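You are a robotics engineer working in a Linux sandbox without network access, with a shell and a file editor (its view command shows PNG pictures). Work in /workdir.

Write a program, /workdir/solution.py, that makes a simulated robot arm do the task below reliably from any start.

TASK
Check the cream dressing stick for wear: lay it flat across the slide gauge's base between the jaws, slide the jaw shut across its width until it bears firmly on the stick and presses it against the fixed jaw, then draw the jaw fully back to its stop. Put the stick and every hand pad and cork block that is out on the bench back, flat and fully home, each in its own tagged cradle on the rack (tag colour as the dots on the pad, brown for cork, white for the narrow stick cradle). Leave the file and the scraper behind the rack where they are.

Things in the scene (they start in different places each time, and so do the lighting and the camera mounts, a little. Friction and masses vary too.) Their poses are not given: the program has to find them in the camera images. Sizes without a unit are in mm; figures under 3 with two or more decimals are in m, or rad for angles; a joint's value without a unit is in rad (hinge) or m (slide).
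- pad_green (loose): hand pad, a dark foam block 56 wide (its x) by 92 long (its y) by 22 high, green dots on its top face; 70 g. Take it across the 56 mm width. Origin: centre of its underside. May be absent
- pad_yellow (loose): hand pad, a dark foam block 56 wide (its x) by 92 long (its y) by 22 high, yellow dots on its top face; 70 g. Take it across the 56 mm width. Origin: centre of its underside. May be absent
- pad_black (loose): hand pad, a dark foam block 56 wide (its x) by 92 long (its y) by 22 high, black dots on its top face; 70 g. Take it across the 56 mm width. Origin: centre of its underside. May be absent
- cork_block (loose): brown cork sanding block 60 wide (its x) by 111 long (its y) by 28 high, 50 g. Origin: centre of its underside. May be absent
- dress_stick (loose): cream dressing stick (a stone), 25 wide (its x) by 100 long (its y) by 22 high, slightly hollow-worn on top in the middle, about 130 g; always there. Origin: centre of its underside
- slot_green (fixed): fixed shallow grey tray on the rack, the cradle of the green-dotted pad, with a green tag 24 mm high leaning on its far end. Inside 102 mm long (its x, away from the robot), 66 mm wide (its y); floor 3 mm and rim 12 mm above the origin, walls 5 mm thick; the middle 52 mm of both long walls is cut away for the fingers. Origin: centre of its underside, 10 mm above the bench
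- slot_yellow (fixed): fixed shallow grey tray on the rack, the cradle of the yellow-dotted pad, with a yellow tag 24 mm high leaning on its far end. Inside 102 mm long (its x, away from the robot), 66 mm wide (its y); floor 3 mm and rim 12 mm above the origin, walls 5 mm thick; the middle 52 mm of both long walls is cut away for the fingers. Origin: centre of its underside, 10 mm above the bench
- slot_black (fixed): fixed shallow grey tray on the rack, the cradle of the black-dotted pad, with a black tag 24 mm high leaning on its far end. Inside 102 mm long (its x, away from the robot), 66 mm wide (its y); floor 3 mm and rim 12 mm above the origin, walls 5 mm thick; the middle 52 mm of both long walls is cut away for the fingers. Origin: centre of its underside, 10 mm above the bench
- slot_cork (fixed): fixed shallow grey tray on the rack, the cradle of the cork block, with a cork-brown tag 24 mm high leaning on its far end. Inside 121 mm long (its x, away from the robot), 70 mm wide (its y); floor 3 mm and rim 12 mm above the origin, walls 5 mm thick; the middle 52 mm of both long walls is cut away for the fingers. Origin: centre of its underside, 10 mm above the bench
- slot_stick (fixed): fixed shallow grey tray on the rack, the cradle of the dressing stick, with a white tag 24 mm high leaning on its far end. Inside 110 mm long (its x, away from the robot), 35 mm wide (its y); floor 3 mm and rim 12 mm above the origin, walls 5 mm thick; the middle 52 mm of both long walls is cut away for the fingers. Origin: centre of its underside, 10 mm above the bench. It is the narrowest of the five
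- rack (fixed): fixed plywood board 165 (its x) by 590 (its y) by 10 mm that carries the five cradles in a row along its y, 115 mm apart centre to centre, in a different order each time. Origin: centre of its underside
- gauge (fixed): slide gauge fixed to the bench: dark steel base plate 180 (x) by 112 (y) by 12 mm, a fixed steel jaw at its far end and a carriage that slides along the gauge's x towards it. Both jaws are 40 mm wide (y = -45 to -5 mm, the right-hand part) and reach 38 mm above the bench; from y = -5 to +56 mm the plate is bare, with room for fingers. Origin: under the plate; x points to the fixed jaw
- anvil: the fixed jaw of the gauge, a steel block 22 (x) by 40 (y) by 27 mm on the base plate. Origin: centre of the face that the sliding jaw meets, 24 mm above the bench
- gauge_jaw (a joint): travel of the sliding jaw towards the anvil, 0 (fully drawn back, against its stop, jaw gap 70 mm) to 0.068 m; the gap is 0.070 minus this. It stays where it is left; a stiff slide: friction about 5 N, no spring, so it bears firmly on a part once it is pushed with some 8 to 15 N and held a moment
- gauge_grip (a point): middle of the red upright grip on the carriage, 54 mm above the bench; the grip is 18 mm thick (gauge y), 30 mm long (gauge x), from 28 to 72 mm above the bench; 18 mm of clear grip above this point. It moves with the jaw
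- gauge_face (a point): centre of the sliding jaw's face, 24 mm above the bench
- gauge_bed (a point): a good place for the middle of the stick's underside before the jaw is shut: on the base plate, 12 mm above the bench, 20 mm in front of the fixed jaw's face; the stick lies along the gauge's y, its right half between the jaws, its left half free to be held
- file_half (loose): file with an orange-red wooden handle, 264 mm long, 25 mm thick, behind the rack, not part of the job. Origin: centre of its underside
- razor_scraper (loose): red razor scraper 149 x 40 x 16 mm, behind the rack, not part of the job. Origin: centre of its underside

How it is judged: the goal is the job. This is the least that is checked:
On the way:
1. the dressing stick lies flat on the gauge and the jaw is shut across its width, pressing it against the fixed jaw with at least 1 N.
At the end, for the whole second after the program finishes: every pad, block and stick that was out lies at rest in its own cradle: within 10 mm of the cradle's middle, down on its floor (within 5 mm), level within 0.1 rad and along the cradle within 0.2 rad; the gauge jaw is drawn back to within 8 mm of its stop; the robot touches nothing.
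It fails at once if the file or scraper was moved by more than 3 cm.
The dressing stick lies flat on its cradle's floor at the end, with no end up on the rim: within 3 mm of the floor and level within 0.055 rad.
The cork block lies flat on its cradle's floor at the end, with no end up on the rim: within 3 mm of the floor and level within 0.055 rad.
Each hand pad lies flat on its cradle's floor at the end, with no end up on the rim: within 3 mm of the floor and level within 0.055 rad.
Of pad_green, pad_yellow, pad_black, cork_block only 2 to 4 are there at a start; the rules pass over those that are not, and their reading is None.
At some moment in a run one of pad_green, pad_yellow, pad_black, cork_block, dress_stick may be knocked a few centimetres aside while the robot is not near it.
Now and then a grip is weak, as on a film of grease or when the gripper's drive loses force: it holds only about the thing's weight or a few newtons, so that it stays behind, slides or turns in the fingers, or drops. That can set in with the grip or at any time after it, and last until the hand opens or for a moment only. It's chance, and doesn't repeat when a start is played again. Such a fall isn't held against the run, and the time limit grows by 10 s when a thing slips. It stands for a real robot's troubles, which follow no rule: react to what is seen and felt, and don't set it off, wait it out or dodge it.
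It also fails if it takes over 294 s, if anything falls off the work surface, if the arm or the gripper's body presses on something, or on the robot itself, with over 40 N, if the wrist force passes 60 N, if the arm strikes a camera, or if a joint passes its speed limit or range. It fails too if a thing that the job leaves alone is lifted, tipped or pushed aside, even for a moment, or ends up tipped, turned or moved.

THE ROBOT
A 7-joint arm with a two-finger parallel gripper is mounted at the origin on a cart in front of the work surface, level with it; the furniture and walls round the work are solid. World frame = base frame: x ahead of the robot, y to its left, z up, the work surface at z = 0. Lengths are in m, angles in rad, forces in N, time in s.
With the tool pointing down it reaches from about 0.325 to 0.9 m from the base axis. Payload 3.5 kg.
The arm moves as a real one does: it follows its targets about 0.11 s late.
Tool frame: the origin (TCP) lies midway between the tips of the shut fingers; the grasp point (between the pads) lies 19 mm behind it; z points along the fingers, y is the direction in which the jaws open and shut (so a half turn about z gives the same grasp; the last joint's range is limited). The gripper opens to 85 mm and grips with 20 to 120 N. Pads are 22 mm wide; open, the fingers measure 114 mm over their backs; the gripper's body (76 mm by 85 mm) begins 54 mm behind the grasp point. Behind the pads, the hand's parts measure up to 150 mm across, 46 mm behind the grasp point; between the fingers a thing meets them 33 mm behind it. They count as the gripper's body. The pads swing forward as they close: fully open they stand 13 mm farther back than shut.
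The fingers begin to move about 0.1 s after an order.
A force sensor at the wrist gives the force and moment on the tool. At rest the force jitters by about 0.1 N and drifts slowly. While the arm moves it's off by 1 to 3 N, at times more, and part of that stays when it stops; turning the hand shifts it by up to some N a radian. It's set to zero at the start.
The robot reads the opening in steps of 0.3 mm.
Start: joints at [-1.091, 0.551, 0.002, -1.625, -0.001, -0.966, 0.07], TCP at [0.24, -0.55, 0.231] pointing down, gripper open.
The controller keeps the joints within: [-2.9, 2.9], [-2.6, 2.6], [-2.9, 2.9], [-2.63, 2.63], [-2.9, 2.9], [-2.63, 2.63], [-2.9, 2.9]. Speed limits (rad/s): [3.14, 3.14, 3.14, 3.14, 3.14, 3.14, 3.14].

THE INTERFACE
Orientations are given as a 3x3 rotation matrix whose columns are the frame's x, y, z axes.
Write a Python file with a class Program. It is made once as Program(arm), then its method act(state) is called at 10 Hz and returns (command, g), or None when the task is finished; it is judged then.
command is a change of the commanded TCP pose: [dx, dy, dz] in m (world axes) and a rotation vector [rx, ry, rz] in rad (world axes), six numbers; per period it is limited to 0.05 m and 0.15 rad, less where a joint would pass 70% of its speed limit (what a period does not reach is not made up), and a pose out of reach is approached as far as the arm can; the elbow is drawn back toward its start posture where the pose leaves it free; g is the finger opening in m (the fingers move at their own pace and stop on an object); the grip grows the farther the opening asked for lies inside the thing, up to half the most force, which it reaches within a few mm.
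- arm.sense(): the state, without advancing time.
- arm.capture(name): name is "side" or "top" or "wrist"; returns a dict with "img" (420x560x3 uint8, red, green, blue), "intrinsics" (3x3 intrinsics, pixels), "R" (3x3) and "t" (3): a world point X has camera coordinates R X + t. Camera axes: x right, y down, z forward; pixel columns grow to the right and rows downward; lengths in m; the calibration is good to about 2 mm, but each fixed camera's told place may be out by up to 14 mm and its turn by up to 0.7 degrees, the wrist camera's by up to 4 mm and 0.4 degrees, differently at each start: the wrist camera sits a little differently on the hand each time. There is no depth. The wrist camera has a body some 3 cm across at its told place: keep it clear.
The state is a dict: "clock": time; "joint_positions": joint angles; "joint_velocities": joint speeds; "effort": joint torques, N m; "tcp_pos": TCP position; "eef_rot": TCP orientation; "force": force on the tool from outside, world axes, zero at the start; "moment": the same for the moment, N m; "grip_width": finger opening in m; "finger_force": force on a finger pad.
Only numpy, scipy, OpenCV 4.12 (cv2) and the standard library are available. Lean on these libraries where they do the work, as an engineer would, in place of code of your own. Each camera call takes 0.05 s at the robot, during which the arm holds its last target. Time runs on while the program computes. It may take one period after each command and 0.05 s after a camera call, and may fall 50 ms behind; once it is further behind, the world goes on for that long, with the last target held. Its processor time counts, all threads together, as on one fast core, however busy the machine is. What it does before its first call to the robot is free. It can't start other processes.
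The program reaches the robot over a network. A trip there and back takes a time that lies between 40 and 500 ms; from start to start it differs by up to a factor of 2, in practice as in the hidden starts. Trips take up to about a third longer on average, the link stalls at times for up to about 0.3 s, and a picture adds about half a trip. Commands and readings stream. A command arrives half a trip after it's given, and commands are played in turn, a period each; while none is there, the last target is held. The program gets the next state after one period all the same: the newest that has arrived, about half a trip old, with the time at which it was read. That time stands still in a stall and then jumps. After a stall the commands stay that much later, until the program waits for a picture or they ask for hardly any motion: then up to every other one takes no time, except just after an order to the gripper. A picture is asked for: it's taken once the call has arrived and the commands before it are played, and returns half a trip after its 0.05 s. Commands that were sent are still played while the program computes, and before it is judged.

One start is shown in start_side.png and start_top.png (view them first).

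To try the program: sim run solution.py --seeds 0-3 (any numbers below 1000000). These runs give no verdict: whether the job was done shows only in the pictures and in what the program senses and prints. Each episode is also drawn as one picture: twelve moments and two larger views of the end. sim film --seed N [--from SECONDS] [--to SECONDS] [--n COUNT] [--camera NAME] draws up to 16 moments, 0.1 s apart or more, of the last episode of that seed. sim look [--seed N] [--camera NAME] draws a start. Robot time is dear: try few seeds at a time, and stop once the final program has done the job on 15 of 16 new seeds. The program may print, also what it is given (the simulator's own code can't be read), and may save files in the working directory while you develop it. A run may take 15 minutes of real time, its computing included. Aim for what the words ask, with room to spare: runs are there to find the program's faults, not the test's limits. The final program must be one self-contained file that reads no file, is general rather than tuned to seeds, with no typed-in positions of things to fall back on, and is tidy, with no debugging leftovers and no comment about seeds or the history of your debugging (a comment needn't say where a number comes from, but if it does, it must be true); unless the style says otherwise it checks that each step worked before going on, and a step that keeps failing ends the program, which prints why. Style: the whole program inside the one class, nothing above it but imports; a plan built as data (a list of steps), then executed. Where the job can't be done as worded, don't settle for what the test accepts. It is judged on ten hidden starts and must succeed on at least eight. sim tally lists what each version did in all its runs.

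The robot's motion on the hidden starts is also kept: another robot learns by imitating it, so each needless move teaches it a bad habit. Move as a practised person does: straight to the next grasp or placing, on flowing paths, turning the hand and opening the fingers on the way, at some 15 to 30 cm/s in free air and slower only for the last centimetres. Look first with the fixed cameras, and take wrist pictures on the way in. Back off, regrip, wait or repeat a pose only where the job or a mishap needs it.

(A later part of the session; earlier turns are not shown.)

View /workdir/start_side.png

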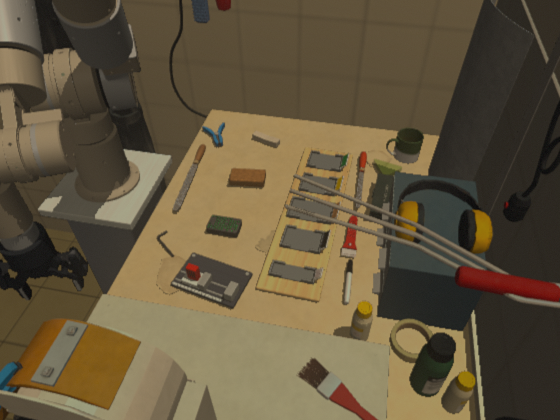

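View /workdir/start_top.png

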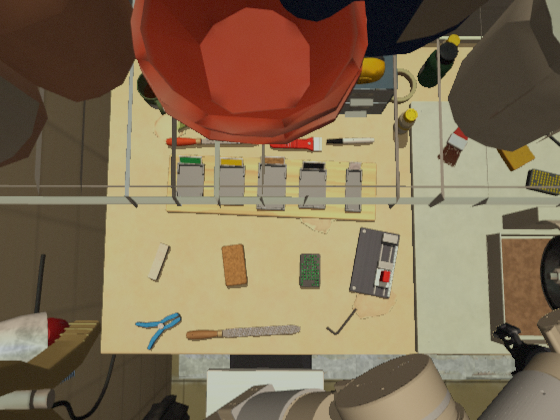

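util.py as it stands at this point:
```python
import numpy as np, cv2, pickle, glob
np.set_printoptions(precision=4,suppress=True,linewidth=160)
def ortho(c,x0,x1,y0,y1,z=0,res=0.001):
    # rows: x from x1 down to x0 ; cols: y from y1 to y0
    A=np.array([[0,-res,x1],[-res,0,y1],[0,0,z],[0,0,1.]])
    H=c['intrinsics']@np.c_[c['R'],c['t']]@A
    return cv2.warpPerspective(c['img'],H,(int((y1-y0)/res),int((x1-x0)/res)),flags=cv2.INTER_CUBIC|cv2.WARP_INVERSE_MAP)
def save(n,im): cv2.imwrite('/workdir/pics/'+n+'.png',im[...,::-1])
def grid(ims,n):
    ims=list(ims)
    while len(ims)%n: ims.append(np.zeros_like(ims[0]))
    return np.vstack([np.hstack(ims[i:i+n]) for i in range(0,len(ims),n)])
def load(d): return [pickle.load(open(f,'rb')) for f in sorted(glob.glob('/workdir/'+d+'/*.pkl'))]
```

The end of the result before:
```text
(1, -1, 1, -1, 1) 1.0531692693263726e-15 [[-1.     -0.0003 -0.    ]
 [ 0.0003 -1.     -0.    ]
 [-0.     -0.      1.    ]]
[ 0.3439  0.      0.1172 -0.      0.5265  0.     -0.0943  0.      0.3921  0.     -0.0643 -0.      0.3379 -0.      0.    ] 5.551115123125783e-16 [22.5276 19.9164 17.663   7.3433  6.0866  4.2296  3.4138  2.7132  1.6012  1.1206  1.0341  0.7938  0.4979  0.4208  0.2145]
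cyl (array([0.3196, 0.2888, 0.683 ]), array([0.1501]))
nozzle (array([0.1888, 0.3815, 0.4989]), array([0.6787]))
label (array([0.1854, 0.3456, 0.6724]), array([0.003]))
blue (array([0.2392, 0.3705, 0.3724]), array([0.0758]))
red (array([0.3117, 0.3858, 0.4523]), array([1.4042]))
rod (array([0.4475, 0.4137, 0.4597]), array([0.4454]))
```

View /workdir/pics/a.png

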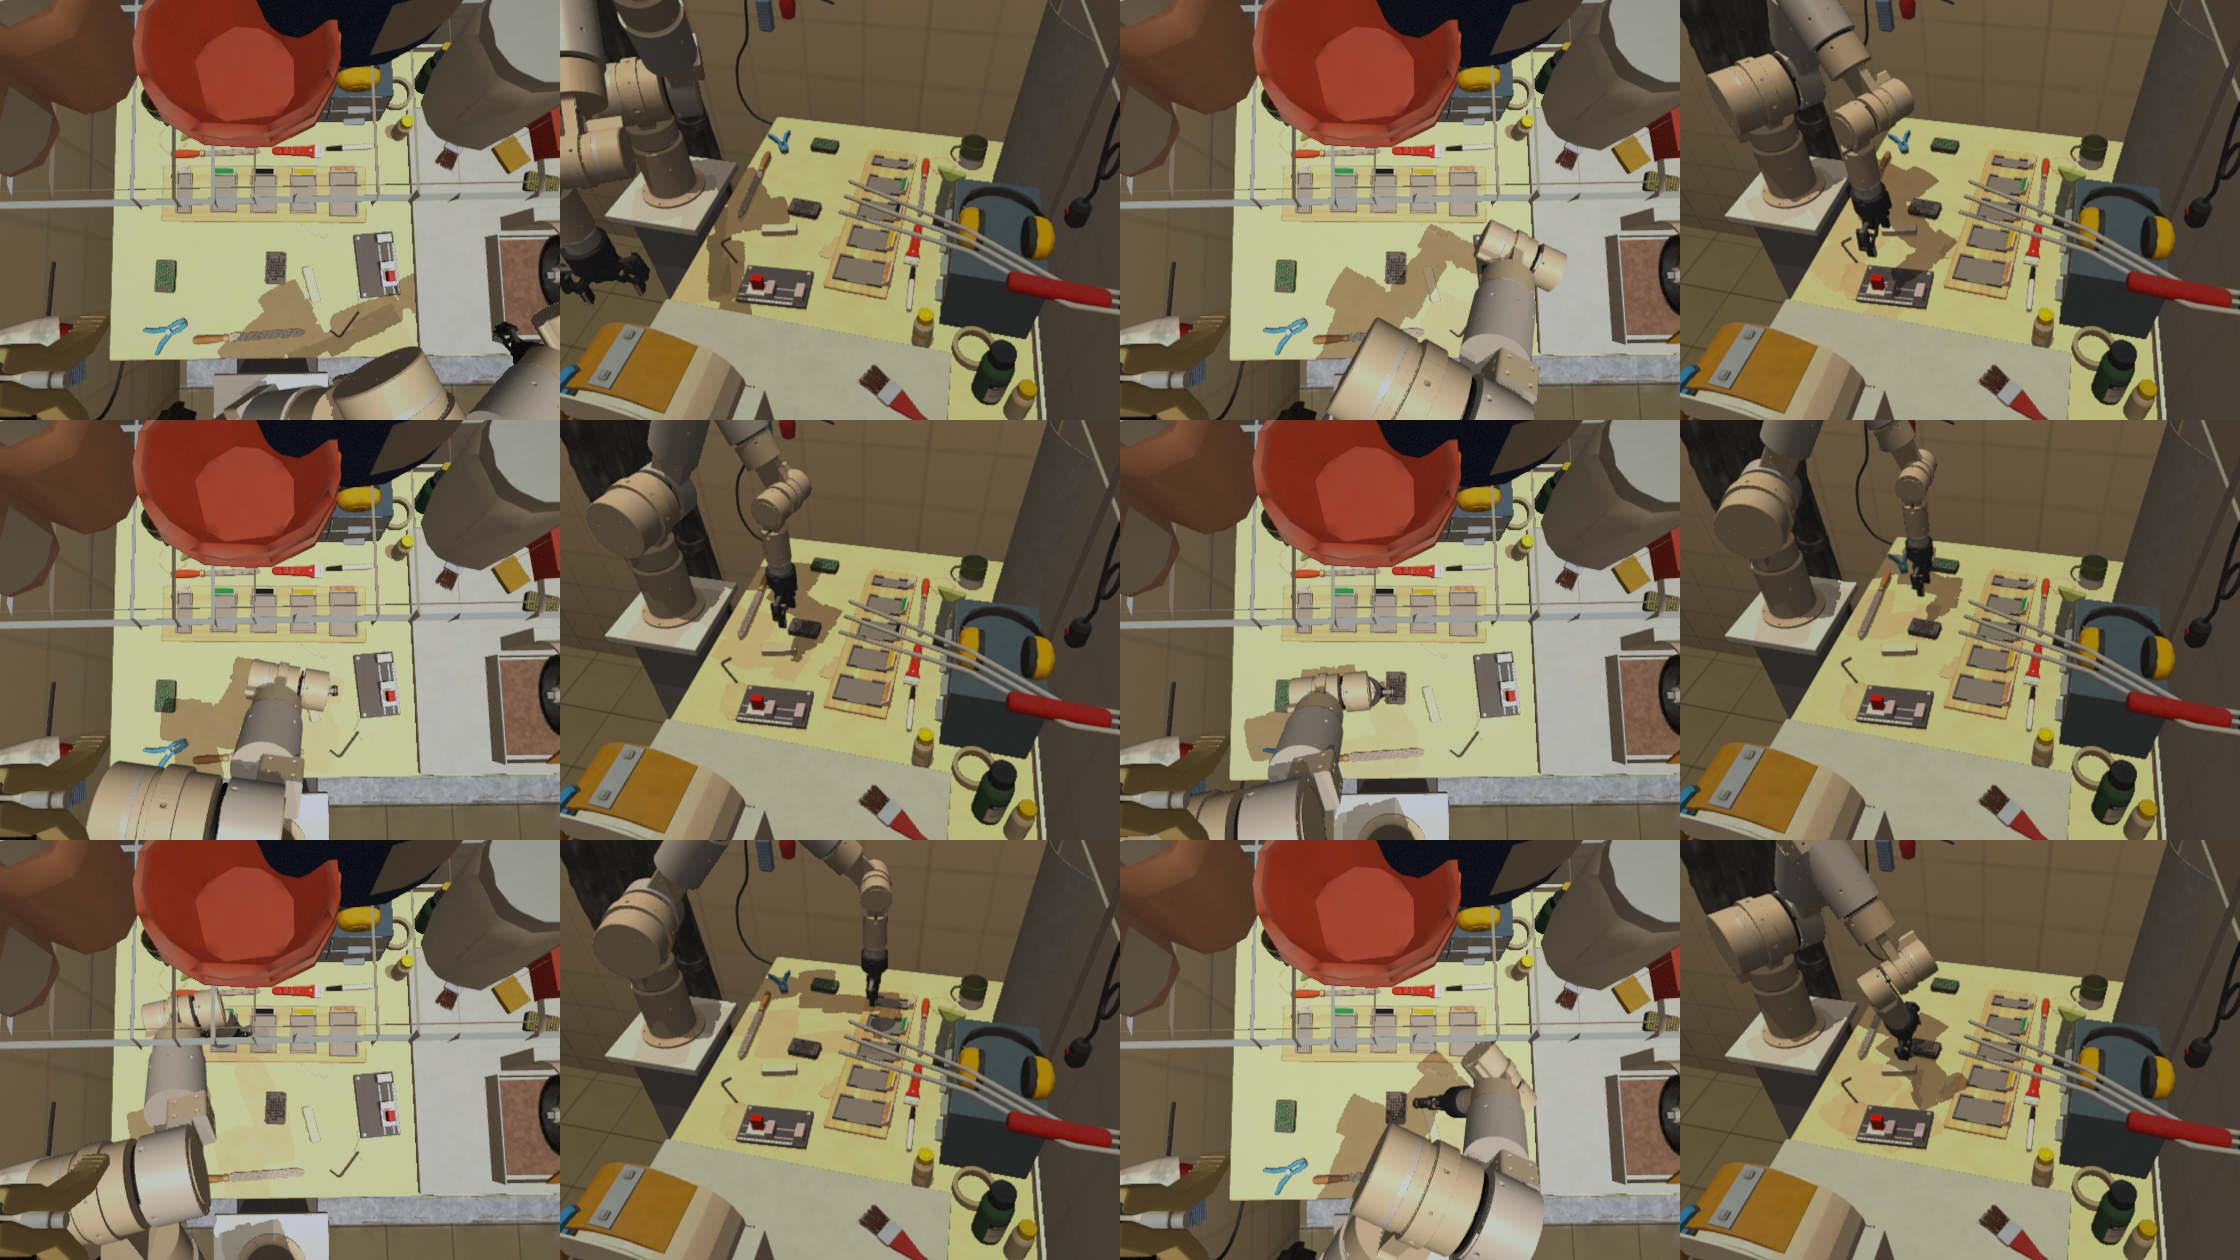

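```bash
cd /workdir; cat > arm.py <<'E'
import numpy as np
from scipy.spatial.transform import Rotation as Ro
import cv2
AX=np.array([[0,0,1],[0,1,0],[0,0,1],[0,-1,0],[0,0,1],[0,-1,0],[0,0,1]],float)
OF=np.array([[0,.1172,0],[0,0,.5265],[0,-.0943,0],[0,0,.3921],[0,-.0643,0],[0,0,.3379],[0,0,0]])
Q0=np.array([-1.091,0.551,0.002,-1.625,-0.001,-0.966,0.07])
ex=lambda v:cv2.Rodrigues(np.asarray(v,float))[0]
def lg(R): return Ro.from_matrix(R).as_rotvec()
def fk(q):
    R=np.eye(3);p=np.array([0,0,.3439]);P=[];Rs=[]
    for j in range(7):
        R=R@ex(AX[j]*q[j]);P.append(p);Rs.append(R);p=p+R@OF[j]
    P=np.array(P);Rs=np.array(Rs);A=np.einsum('jab,jb->ja',Rs,AX)
    return p,R@np.diag([-1,-1,1.]),np.r_[np.cross(A,p-P).T,A.T],P,Rs
def step(q,p,R,k,w=np.ones(7),it=3):
    for i in range(it):
        x,E,J,_,_=fk(q);D=R@E.T;e=np.r_[p-x,(D[2,1]-D[1,2])/2,(D[0,2]-D[2,0])/2,(D[1,0]-D[0,1])/2]
        Ji=(J*w).T@np.linalg.inv((J*w)@J.T+1e-6*np.eye(6))
        q=q+Ji@e+(np.eye(7)-Ji@J)@(k*(Q0-q))*(i==0)
    return q
E
cat > fitn.py <<'E'
from util import *
from arm import *
from scipy.optimize import least_squares
L,P=load('d1')[0]
Q=np.array([l[0]['joint_positions'] for l in L])
rest=[i for i in range(3,len(L)) if np.linalg.norm(L[i][0]['tcp_pos']-L[i-2][1]-[.0003,-.0033,.002])<.001 and np.linalg.norm(lg(L[i][0]['eef_rot']@L[i-2][2].T))<.01]
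def res(x):
    q=Q0;o=[]
    for st,p,R,g in L: q=step(q,p+[.0003,-.0033,.002],R,x[:7],np.r_[1,np.exp(x[7:])] if len(x)>7 else np.ones(7),2);o.append(q)
    return (np.array(o)[np.array(rest)-2]-Q[rest])[:,2]
r=least_squares(res,np.full(7,.02),x_scale=.01,max_nfev=15);print(r.x,r.fun.std(),r.fun.round(3))
r=least_squares(res,np.r_[r.x,np.zeros(6)],max_nfev=15);print(r.x,r.fun.std())
E
time python3 fitn.py
```

```text
[ 0.0029  0.0069  0.0446  0.0838  0.057   0.0383 -0.0033] 0.00218562010033657 [ 0.004 -0.002 -0.003 -0.002 -0.002 -0.002 -0.002 -0.002  0.004  0.004  0.    -0.    -0.001 -0.001 -0.001 -0.002 -0.002  0.001  0.001 -0.    -0.001 -0.001
 -0.001 -0.001 -0.002 -0.002 -0.001  0.001  0.001  0.001  0.001  0.002  0.002  0.001 -0.    -0.    -0.001 -0.001 -0.001 -0.001 -0.002 -0.002 -0.001 -0.003
  0.002  0.002  0.003  0.002  0.002  0.002  0.001 -0.005 -0.004 -0.    -0.    -0.    -0.    -0.     0.     0.    -0.003  0.001  0.007 -0.002 -0.002 -0.002
 -0.001 -0.001 -0.001 -0.001  0.008  0.003  0.002  0.001  0.001  0.     0.    -0.    -0.001 -0.001 -0.003 -0.    -0.    -0.001 -0.001 -0.001 -0.001 -0.002
 -0.004 -0.002  0.003  0.003  0.003  0.004  0.004  0.004  0.004  0.    -0.001  0.    -0.    -0.001 -0.002 -0.003 -0.003]
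[ 0.0037 -0.005   0.0381  0.0988  0.0661  0.0287 -0.003  -0.0749 -0.0813  0.0818  0.0578 -0.081  -0.0162] 0.0019427288867893797

real	0m35.453s
user	0m34.649s
sys	0m0.932s
```

```bash
cd /workdir; export OMP_NUM_THREADS=1; sed -i '/^r=least/d' fitn.py; cat >> fitn.py <<'E'
for m in ([0,1,1,1,1,1,0],[0,0,1,0,0,0,0],[0,0,1,0,1,0,0],[0,0,1,1,1,1,0]):
  r=least_squares(lambda k:res(k*np.array(m)),[.04],max_nfev=6);print(m,r.x,r.fun.std())
T=[p for p in P if p['name']!='wrist'];ims=[]
for i in (0,2,4,8,18,3):
    c=T[i];im=cv2.resize(c['img'],None,fx=1.3,fy=1.3);_,_,_,Pj,Rs=fk(c['st']['joint_positions'])
    for j,r,ys in ((2,.075,(-.05,0,.05,.1)),(4,.05,(-.1,-.05,0,.05))):
      for y in ys:
        a=np.linspace(0,6.3,40);X=Pj[j]+np.c_[r*np.cos(a),a*0+y,r*np.sin(a)]@Rs[j].T
        u=(X@c['R'].T+c['t'])@c['intrinsics'].T;cv2.polylines(im,[(u[:,:2]/u[:,2:]*1.3).astype(np.int32)],True,(0,255,0) if y else (255,0,0))
    ims.append(im)
save('a',grid(ims,2))
E
python3 fitn.py; python3 -c "
from util import *
L,P=load('d1')[0]
W=[p for p in P if p['name']=='wrist'][2::2]
save('b',grid([cv2.resize(W[i]['img'][100:400,0:480],None,fx=3,fy=3,interpolation=cv2.INTER_CUBIC) for i in (10,11)],1))"
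```

View /workdir/pics/a.png

View /workdir/pics/b.png

```text
[0, 1, 1, 1, 1, 1, 0] [0.0581] 0.006232463621280486
[0, 0, 1, 0, 0, 0, 0] [0.0218] 0.13170700626804502
[0, 0, 1, 0, 1, 0, 0] [0.0443] 0.10847761437308506
[0, 0, 1, 1, 1, 1, 0] [0.0603] 0.011080865097014106
```

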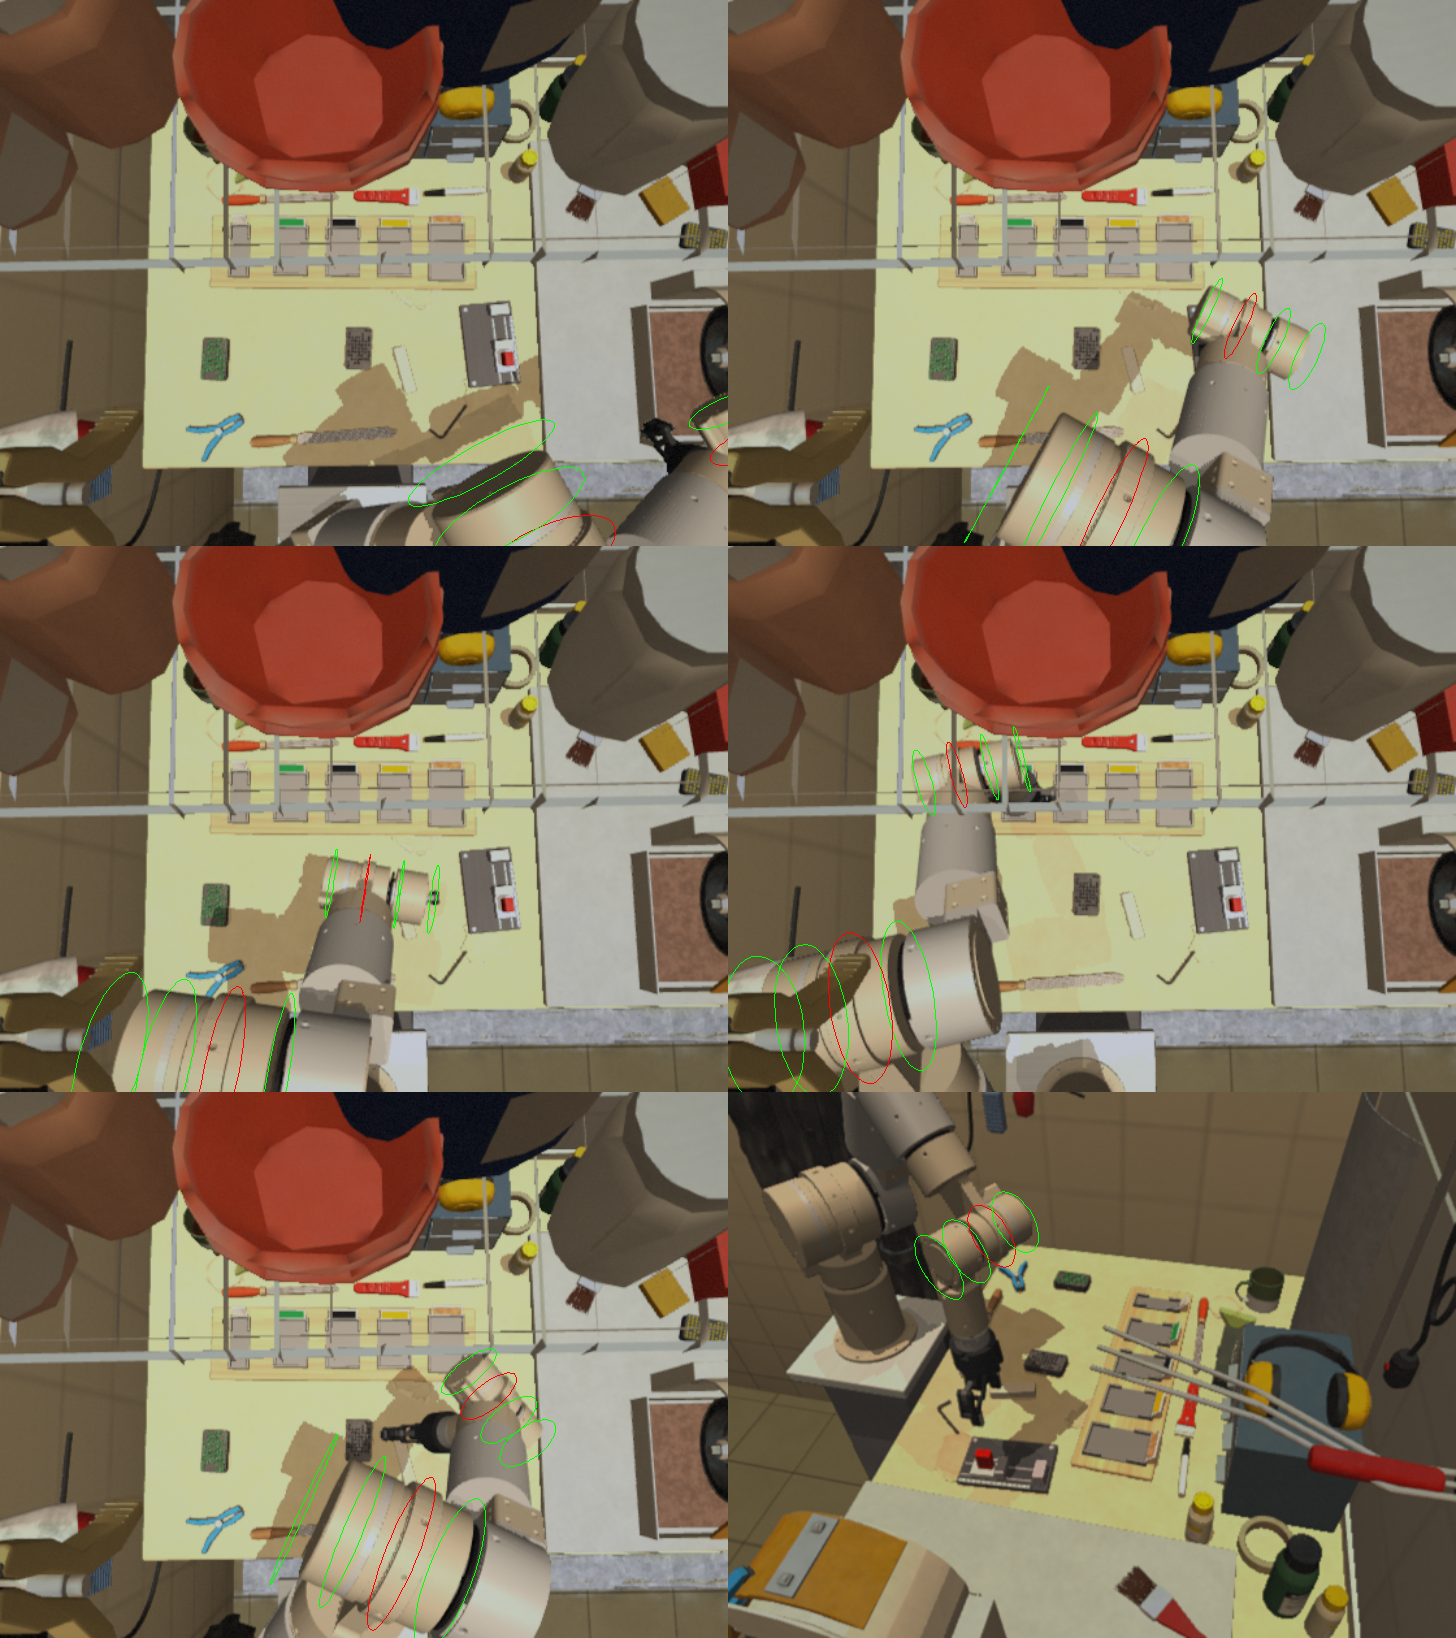

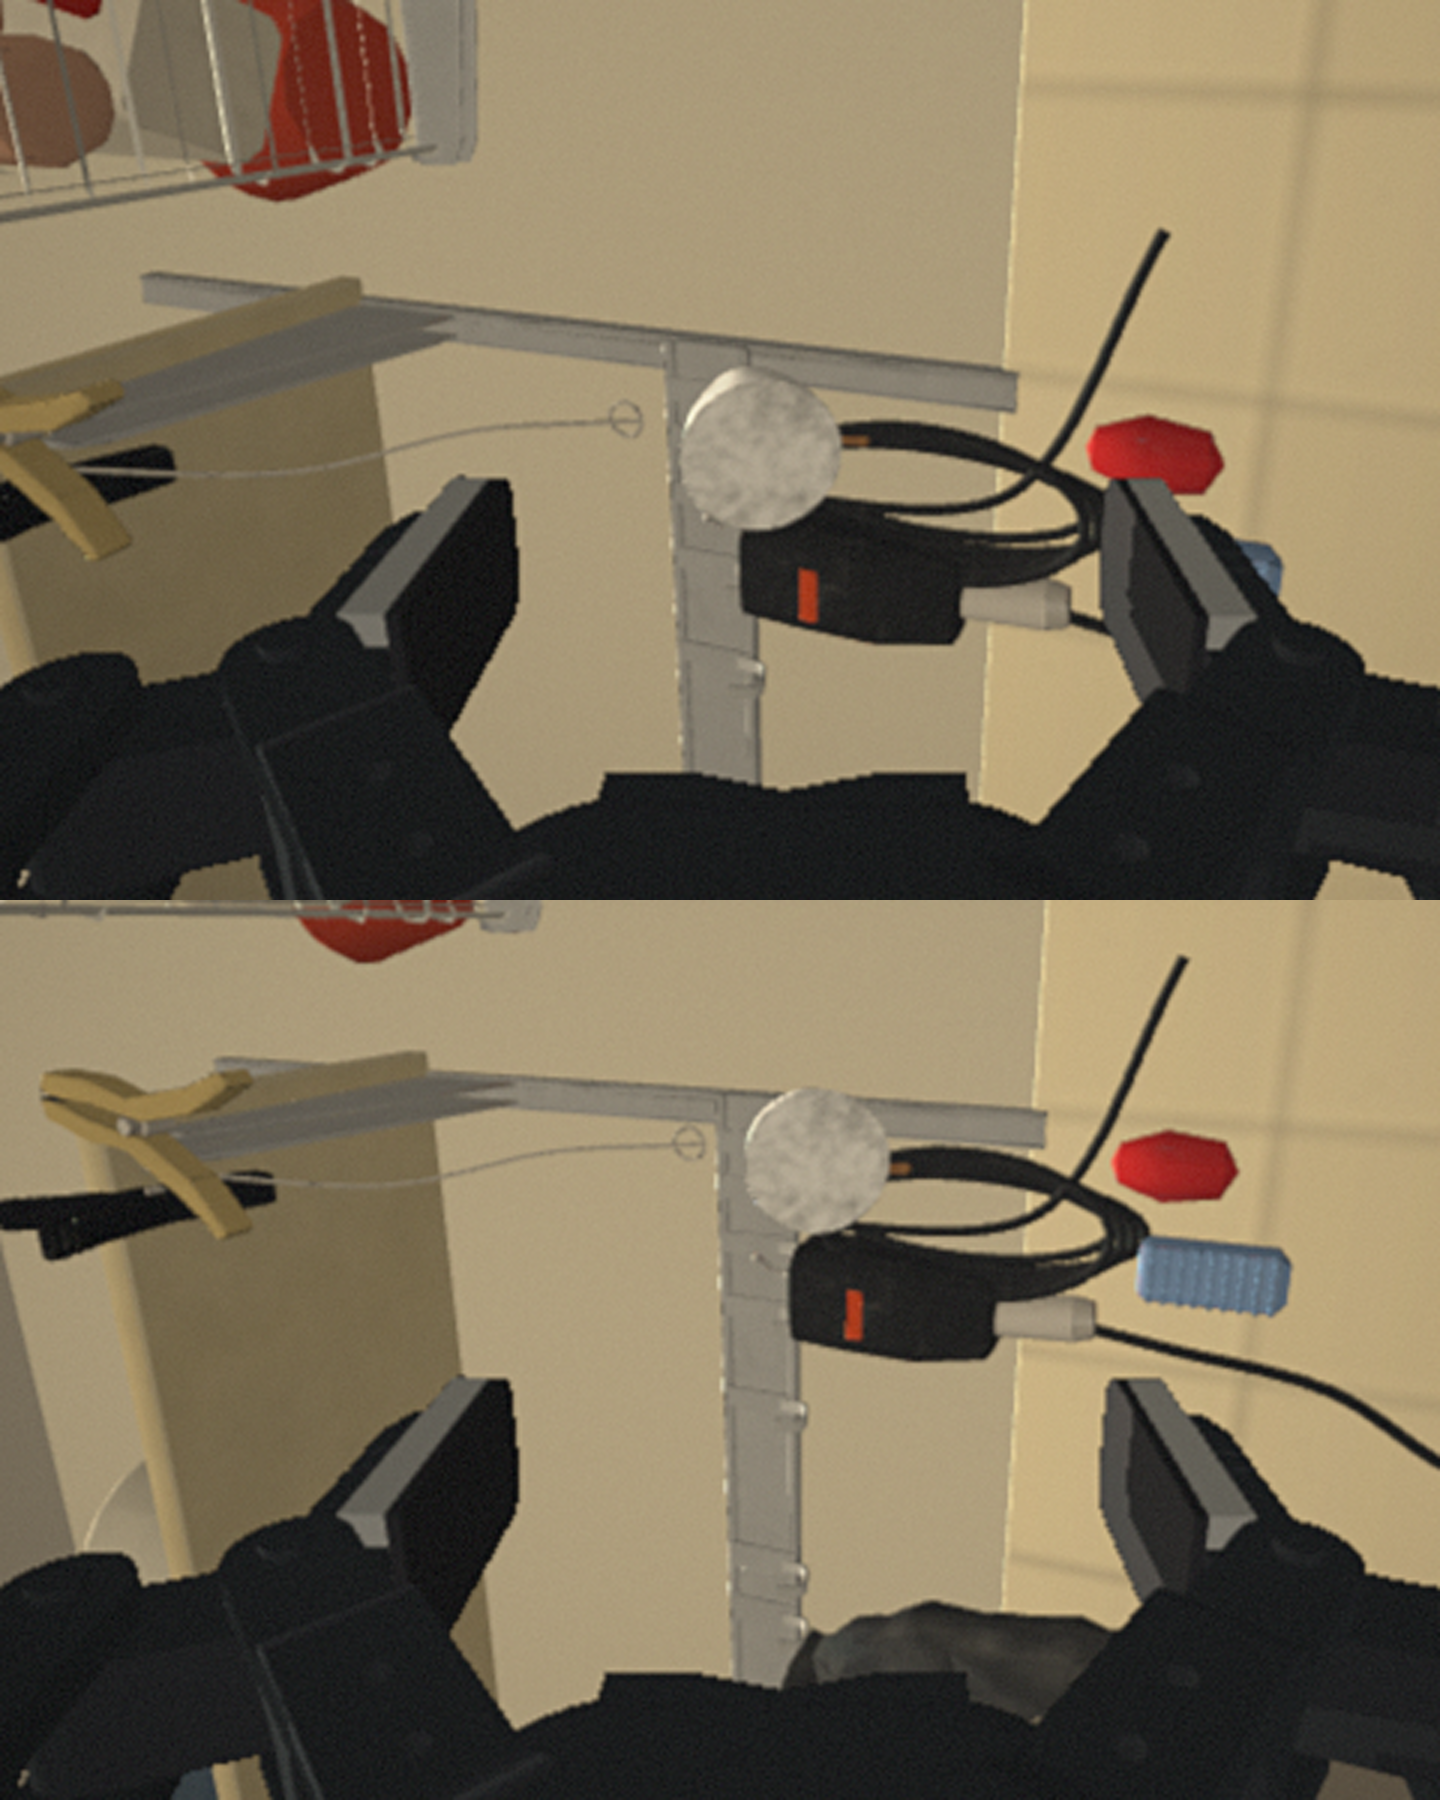

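```bash
cd /workdir; export OMP_NUM_THREADS=1; cat >> arm.py <<'E'
K=np.array([0.0029,0.0069,0.0446,0.0838,0.057,0.0383,-0.0033]); K2=np.array([0,1,1,1,1,1,0])*.058
_a=np.linspace(0,2*np.pi,24,endpoint=False)
def cy(r,ys): return np.concatenate([np.c_[r*np.cos(_a),_a*0+y,r*np.sin(_a)] for y in ys])
EL=np.r_[cy(.066,np.linspace(-.12,.076,8)),cy(.035,[.076]),cy(0,[.076])];UP=cy(.06,np.linspace(.1,.5,12))[:,[0,2,1]];FO=cy(.052,np.linspace(.05,.35,10))[:,[0,2,1]];WR=cy(.046,[0,.06])
def box(X,lo,hi):
    d=np.maximum(np.array(lo)-X,X-np.array(hi));return (np.linalg.norm(np.maximum(d,0),axis=1)+np.minimum(d.max(1),0)).min()
def clear(q):
    _,_,_,P,R=fk(q);X=np.r_[P[2]+EL@R[2].T,P[1]+UP@R[1].T,P[3]+FO@R[3].T,P[4]+WR@R[4].T]
    d=np.c_[np.hypot(X[:,0]-.32,X[:,2]-.683)-.043,.289-X[:,1]]
    return np.array([box(X,[.145,.34,.56],[.245,.5,.725]),(np.linalg.norm(np.maximum(d,0),axis=1)+np.minimum(d.max(1),0)).min(),box(X,[.17,.36,.37],[.335,.5,.66]),.43-X[:,1].max()])
def rot(yaw,pitch=0,roll=0): return ex([0,0,yaw])@ex([roll,0,0])@ex([0,pitch,0])@np.diag([1,-1,-1.])
def go(q,p,R,n,k=K,tr=None):
    p0,R0=fk(q)[:2];rv=lg(R@R0.T)
    for i in range(1,n+1):
        u=(1-np.cos(np.pi*i/n))/2;q=step(q,p0+(np.array(p)-p0)*u,ex(rv*u)@R0,k,it=2)
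        if tr is not None: tr.append(q)
    return q
E
cat > m.py <<'E'
from util import *
from arm import *
L,P=load('d1')[0]
W=[p for p in P if p['name']=='wrist'][2::2]
def tri(obs):
    A=[];
    for c,(u,v) in obs:
        u=u/3;v=v/3+100
        M=c['intrinsics']@np.c_[c['R'],c['t']];A+=[u*M[2]-M[0],v*M[2]-M[1]]
    A=np.array(A);return np.linalg.lstsq(A[:,:3],-A[:,3],rcond=None)[:2]
b,c=W[10:12]
for n,u,v in [('rail',(1016,374),(1045,1112)),('shelf',(360,282),(425,1054)),('gun',(742,610),(793,1335)),('gun',(955,642),(988,1355)),('hook',(760,678),(803,1415))]: print(n,tri([(b,u),(c,v)]))
q=Q0
for p,n in [((.43,-.3,.16),18),((.43,-.1,.12),12),((.43,.1,.1),12)]: q=go(go(q,p,rot(0),n),p,rot(0),6)
tr=[];go(q,(.43,.28,.1),rot(0),10,tr=tr)
for t in tr: print(fk(t)[0],clear(t))
qs=go(go(Q0,(.55,0,.08),rot(0),30),(.55,0,.08),rot(0),30)
for p in [(.43,.31,.01),(.43,.31,.08),(.43,.2,.01),(.65,.26,.02),(.65,.26,.08),(.65,.15,.02)]:
  print(p)
  for pit in (-.4,0,.3,.5,.7,.9):
    for roll in (0,.25):
      R=rot(0,pit,roll);q=go(qs,p,R,20);q2=go(q,p,R,30);print('  ',pit,roll,(clear(q)*1e3).round(),(clear(q2)*1e3).round(),q2.round(2),fk(q2)[3][2].round(2))
E
python3 m.py
```

```text
rail (array([ 0.6524, -0.4626,  0.4309]), array([39.6361]))
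shelf (array([ 0.6244, -0.4113,  0.323 ]), array([289.88]))
gun (array([ 0.7146, -0.447 ,  0.3788]), array([130.7392]))
gun (array([ 0.7283, -0.4665,  0.421 ]), array([57.3106]))
hook (array([ 0.7335, -0.4461,  0.3822]), array([117.4679]))
[0.43   0.1044 0.1   ] [0.036  0.0472 0.0864 0.1157]
[0.43   0.1172 0.1   ] [0.0285 0.0506 0.0806 0.1077]
[0.43   0.1371 0.1   ] [0.0174 0.0516 0.0723 0.0958]
[0.43   0.1622 0.1   ] [0.0045 0.0457 0.0626 0.0818]
[0.43 0.19 0.1 ] [-0.0049  0.0264  0.0534  0.0673]
[0.43   0.2178 0.1   ] [-0.0126  0.0083  0.0445  0.0538]
[0.43   0.2429 0.1   ] [-0.014  -0.0042  0.0231  0.0425]
[0.43   0.2628 0.1   ] [-0.0155 -0.0131  0.0072  0.0341]
[0.43   0.2756 0.1   ] [-0.0182 -0.0153 -0.0024  0.0239]
[0.43 0.28 0.1 ] [-0.0189 -0.0172 -0.0044  0.0197]
(0.43, 0.31, 0.01)
   -0.4 0 [ -49.   75.  -60. -105.] [ -50.   78.  -58. -107.] [ 1.15  0.95 -0.37 -2.09  0.28  0.11  0.68] [0.07 0.44 0.65]
   -0.4 0.25 [-46. -29.  -2.  10.] [-47. -31. -12. -17.] [ 0.75  0.81  0.02 -2.3   0.28  0.45  0.53] [0.2  0.35 0.71]
   0 0 [-49. -32. -20. -21.] [-47. -30. -17. -17.] [ 0.74  0.82 -0.06 -1.91  0.11 -0.41  0.6 ] [0.2  0.35 0.7 ]
   0 0.25 [ 10. -14.  33.  71.] [ 10. -13.  34.  71.] [ 0.41  0.74  0.21 -2.06  0.32 -0.22  0.25] [0.28 0.25 0.73]
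   0.3 0 [-19. -39. -27. -11.] [-16. -42. -24. -11.] [ 0.52  0.87  0.12 -1.72  0.1  -0.81  0.53] [0.29 0.3  0.68]
   0.3 0.25 [ 56. -22.  38.  67.] [ 53. -25.  34.  67.] [ 0.31  0.83  0.24 -1.82  0.28 -0.68  0.22] [0.34 0.23 0.7 ]
   0.5 0 [ 18. -35.  -8. -11.] [ 24. -31.  -4. -11.] [ 0.41  0.95  0.22 -1.57  0.1  -1.06  0.51] [0.35 0.28 0.65]
   0.5 0.25 [86. -0. 60. 61.] [85. -0. 59. 61.] [ 0.25  0.92  0.3  -1.66  0.23 -0.95  0.24] [0.38 0.22 0.66]
   0.7 0 [ 64. -15.  21. -11.] [ 70.  -9.  30. -11.] [ 0.32  1.05  0.32 -1.41  0.09 -1.31  0.52] [0.4  0.26 0.6 ]
   0.7 0.25 [109.  32.  81.  52.] [111.  35.  83.  52.] [ 0.2   1.03  0.37 -1.5   0.19 -1.21  0.28] [0.42 0.21 0.61]
   0.9 0 [ 96.  39.  50. -11.] [106.  46.  64. -10.] [ 0.26  1.17  0.41 -1.26  0.07 -1.54  0.56] [0.44 0.24 0.55]
   0.9 0.25 [130.  70. 100.  41.] [135.  78. 107.  42.] [ 0.17  1.15  0.45 -1.32  0.15 -1.46  0.33] [0.46 0.19 0.56]
(0.43, 0.31, 0.08)
   -0.4 0 [-46.  89. -50. -73.] [-44.  90. -48. -72.] [ 1.21  0.83 -0.45 -2.08  0.21 -0.04  0.73] [0.03 0.4  0.7 ]
   -0.4 0.25 [-1. 13. -6. 31.] [-8. 16. -5. 20.] [ 0.8   0.65 -0.05 -2.28  0.31  0.25  0.5 ] [0.14 0.31 0.76]
   0 0 [-22. -21. -14.  -8.] [-22. -23. -15.  -8.] [ 0.75  0.69 -0.06 -1.91  0.08 -0.55  0.63] [0.17 0.31 0.75]
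   0 0.25 [15. 30. 32. 71.] [13. 29. 32. 71.] [ 0.45  0.61  0.15 -2.04  0.33 -0.38  0.27] [0.22 0.24 0.77]
   0.3 0 [-19. -23.   7. -10.] [-18. -20.   9. -10.] [ 0.51  0.76  0.13 -1.71  0.11 -0.93  0.54] [0.26 0.28 0.73]
   0.3 0.25 [46. -7. 65. 68.] [42. -7. 61. 68.] [ 0.32  0.72  0.23 -1.81  0.29 -0.8   0.24] [0.29 0.22 0.74]
   0.5 0 [ 11. -38.  -3. -11.] [ 17. -35.   2. -10.] [ 0.41  0.85  0.22 -1.57  0.11 -1.16  0.53] [0.32 0.26 0.69]
   0.5 0.25 [ 73. -16.  58.  61.] [ 72. -17.  57.  61.] [ 0.26  0.81  0.29 -1.66  0.26 -1.05  0.26] [0.34 0.21 0.71]
   0.7 0 [ 49. -24.  17. -11.] [ 59. -22.  26. -10.] [ 0.32  0.95  0.32 -1.42  0.11 -1.39  0.54] [0.37 0.25 0.65]
   0.7 0.25 [102.  12.  74.  53.] [105.  15.  77.  53.] [ 0.2   0.92  0.37 -1.51  0.22 -1.3   0.3 ] [0.39 0.2  0.66]
   0.9 0 [ 82.   8.  44. -10.] [93. 20. 58. -9.] [ 0.26  1.07  0.41 -1.28  0.11 -1.61  0.57] [0.42 0.23 0.6 ]
   0.9 0.25 [118.  47.  92.  42.] [123.  55. 100.  42.] [ 0.16  1.05  0.45 -1.35  0.19 -1.53  0.35] [0.43 0.19 0.61]
(0.43, 0.2, 0.01)
   -0.4 0 [-48. -32. -28. -43.] [-46. -26. -30. -52.] [ 0.85  0.87 -0.21 -2.3   0.32  0.33  0.42] [0.18 0.38 0.68]
   -0.4 0.25 [ 60. -20.  61. 119.] [ 22. -36.  21.  79.] [ 0.39  0.79  0.17 -2.5   0.17  0.62  0.37] [0.3  0.25 0.71]
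   0 0 [-25. -27. -10.  32.] [-25. -26. -11.  31.] [ 0.57  0.78 -0.07 -2.05  0.17 -0.31  0.36] [0.25 0.3  0.72]
   0 0.25 [101.  25. 107. 165.] [ 99.  23. 105. 163.] [ 0.16  0.72  0.25 -2.17  0.37 -0.2  -0.01] [0.32 0.17 0.74]
   0.3 0 [ 28. -37.   9.  76.] [ 27. -38.   8.  75.] [ 0.39  0.84  0.06 -1.84  0.12 -0.74  0.34] [0.32 0.26 0.69]
   0.3 0.25 [117.  32. 107. 169.] [110.  26. 100. 161.] [ 0.16  0.81  0.2  -1.91  0.29 -0.67  0.02] [0.36 0.18 0.71]
   0.5 0 [ 64. -18.  44.  97.] [ 65. -17.  45.  97.] [ 0.3   0.92  0.14 -1.69  0.09 -1.    0.34] [0.37 0.24 0.66]
   0.5 0.25 [134.  53. 121. 171.] [130.  48. 116. 170.] [ 0.12  0.9   0.23 -1.74  0.22 -0.94  0.07] [0.4  0.17 0.67]
   0.7 0 [98. 14. 72. 97.] [102.  19.  76.  97.] [ 0.23  1.02  0.22 -1.53  0.07 -1.25  0.36] [0.41 0.21 0.62]
   0.7 0.25 [145.  78. 136. 161.] [143.  76. 134. 161.] [ 0.09  1.01  0.29 -1.58  0.16 -1.2   0.12] [0.43 0.16 0.62]
   0.9 0 [126.  59.  99.  98.] [132.  66. 107.  98.] [ 0.17  1.14  0.3  -1.38  0.05 -1.5   0.4 ] [0.45 0.19 0.57]
   0.9 0.25 [162. 105. 152. 150.] [163. 108. 154. 150.] [ 0.06  1.13  0.35 -1.42  0.12 -1.45  0.18] [0.47 0.15 0.57]
(0.65, 0.26, 0.02)
   -0.4 0 [-49. -35. -64. -43.] [-49. -35. -65. -42.] [ 0.71  0.97 -0.28 -1.74  0.07 -0.11  0.52] [0.25 0.37 0.64]
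   -0.4 0.25 [ 42. -37.  26.  90.] [ 42. -37.  25.  89.] [ 0.35  0.84  0.09 -1.88  0.19  0.05  0.26] [0.33 0.24 0.69]
   0 0 [ 18. -39.  -2.  38.] [ 24. -36.   3.  39.] [ 0.41  0.95  0.06 -1.46 -0.07 -0.74  0.49] [0.35 0.28 0.65]
   0 0.25 [103.  17.  84. 121.] [105.  19.  86. 121.] [ 0.19  0.9   0.22 -1.55  0.11 -0.63  0.24] [0.38 0.19 0.67]
   0.3 0 [84. -0. 51. 38.] [91. 13. 60. 39.] [ 0.26  1.06  0.26 -1.15 -0.12 -1.22  0.48] [0.41 0.23 0.6 ]
   0.3 0.25 [134.  66. 120. 118.] [139.  72. 126. 118.] [ 0.11  1.03  0.36 -1.25  0.02 -1.11  0.28] [0.44 0.17 0.62]
   0.5 0 [121.  67.  80.  38.] [129.  74.  93.  39.] [ 0.2   1.19  0.41 -0.91 -0.17 -1.55  0.49] [0.46 0.21 0.54]
   0.5 0.25 [156. 104. 139. 112.] [163. 115. 150. 112.] [ 0.07  1.16  0.47 -1.01 -0.04 -1.44  0.32] [0.47 0.15 0.56]
   0.7 0 [164. 153.  98.  39.] [175. 160. 125.  40.] [ 0.16  1.36  0.67 -0.59 -0.33 -1.93  0.54] [0.49 0.2  0.46]
   0.7 0.25 [183. 164. 147. 104.] [192. 176. 162. 104.] [ 0.06  1.32  0.65 -0.71 -0.16 -1.8   0.38] [0.5  0.15 0.48]
   0.9 0 [286. 359. 213. 132.] [285. 301. 288. 355.] [ -1.07   0.43 -10.12   1.55   1.4    6.1  -11.52] [ 0.21 -0.14  0.82]
   0.9 0.25 [253. 287. 189. 100.] [255. 292. 191.  99.] [-0.03  1.58  1.72 -0.41 -1.07 -2.35  0.54] [0.53 0.1  0.34]
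(0.65, 0.26, 0.08)
   -0.4 0 [-46. -36. -51. -23.] [-47. -35. -50. -21.] [ 0.71  0.87 -0.28 -1.74  0.02 -0.21  0.54] [0.23 0.35 0.68]
   -0.4 0.25 [ 32. -24.  41.  96.] [ 33. -23.  42.  97.] [ 0.37  0.74  0.06 -1.87  0.19 -0.07  0.27] [0.29 0.24 0.73]
   0 0 [ 19. -43.   2.  38.] [ 25. -39.   5.  39.] [ 0.4   0.86  0.08 -1.45 -0.08 -0.83  0.5 ] [0.32 0.26 0.69]
   0 0.25 [ 94.   8.  82. 121.] [ 97.  10.  84. 121.] [ 0.19  0.81  0.22 -1.54  0.11 -0.72  0.26] [0.35 0.19 0.71]
   0.3 0 [81. -5. 51. 38.] [90.  7. 60. 39.] [ 0.26  0.99  0.28 -1.15 -0.11 -1.3   0.49] [0.4  0.22 0.63]
   0.3 0.25 [131.  54. 115. 118.] [136.  61. 122. 118.] [ 0.1   0.95  0.36 -1.24  0.04 -1.19  0.3 ] [0.41 0.16 0.65]
   0.5 0 [111.  40.  77.  38.] [120.  56.  91.  39.] [ 0.2   1.12  0.42 -0.91 -0.15 -1.62  0.51] [0.44 0.21 0.57]
   0.5 0.25 [147.  88. 134. 112.] [156.  99. 145. 113.] [ 0.07  1.08  0.48 -1.01 -0.02 -1.51  0.34] [0.46 0.15 0.59]
   0.7 0 [148. 119.  95.  39.] [160. 132. 122.  40.] [ 0.15  1.28  0.67 -0.61 -0.29 -1.98  0.56] [0.48 0.19 0.49]
   0.7 0.25 [170. 137. 146. 104.] [180. 152. 164. 105.] [ 0.06  1.24  0.66 -0.73 -0.13 -1.85  0.4 ] [0.49 0.14 0.51]
   0.9 0 [233. 262. 161.  46.] [266. 319. 201.  58.] [-0.1   1.66  2.13 -0.7  -1.33 -2.61  0.98] [0.53 0.07 0.3 ]
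   0.9 0.25 [223. 238. 169.  98.] [236. 254. 186. 102.] [-0.02  1.46  1.41 -0.44 -0.71 -2.31  0.58] [0.53 0.11 0.4 ]
(0.65, 0.15, 0.02)
   -0.4 0 [-13. -31. -15.  37.] [-13. -31. -15.  37.] [ 0.49  0.91 -0.19 -1.86  0.13 -0.02  0.26] [0.31 0.3  0.67]
   -0.4 0.25 [148.  68. 142. 204.] [147.  67. 141. 204.] [ 0.05  0.8   0.24 -1.99  0.19  0.07  0.03] [0.37 0.14 0.71]
   0 0 [ 71. -11.  61. 112.] [ 74.  -8.  63. 114.] [ 0.27  0.91  0.03 -1.55 -0.04 -0.68  0.32] [0.37 0.22 0.67]
   0 0.25 [157.  84. 154. 213.] [156.  83. 153. 212.] [ 0.03  0.87  0.22 -1.61  0.14 -0.63  0.06] [0.4  0.13 0.68]
   0.3 0 [122.  45. 105. 148.] [126.  53. 111. 148.] [ 0.15  1.03  0.2  -1.26 -0.1  -1.16  0.33] [0.43 0.18 0.62]
   0.3 0.25 [171. 113. 177. 225.] [174. 117. 181. 228.] [-0.02  1.01  0.31 -1.31  0.03 -1.11  0.13] [0.45 0.11 0.63]
   0.5 0 [150.  90. 131. 148.] [156.  99. 141. 148.] [ 0.09  1.15  0.32 -1.02 -0.15 -1.48  0.36] [0.47 0.16 0.56]
   0.5 0.25 [188. 145. 186. 221.] [193. 152. 189. 221.] [-0.04  1.13  0.41 -1.08 -0.04 -1.43  0.18] [0.48 0.1  0.57]
   0.7 0 [182. 158. 150. 147.] [189. 167. 163. 148.] [ 0.06  1.3   0.49 -0.74 -0.24 -1.83  0.39] [0.5  0.15 0.49]
   0.7 0.25 [207. 191. 186. 212.] [213. 201. 191. 212.] [-0.05  1.28  0.55 -0.8  -0.14 -1.77  0.24] [0.51 0.09 0.49]
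   0.9 0 [235. 260. 175. 148.] [245. 268. 190. 149.] [-0.04  1.49  1.15 -0.47 -0.76 -2.28  0.52] [0.53 0.1  0.38]
   0.9 0.25 [235. 261. 173. 197.] [250. 271. 196. 203.] [-0.08  1.47  1.02 -0.49 -0.51 -2.2   0.35] [0.53 0.07 0.4 ]
```

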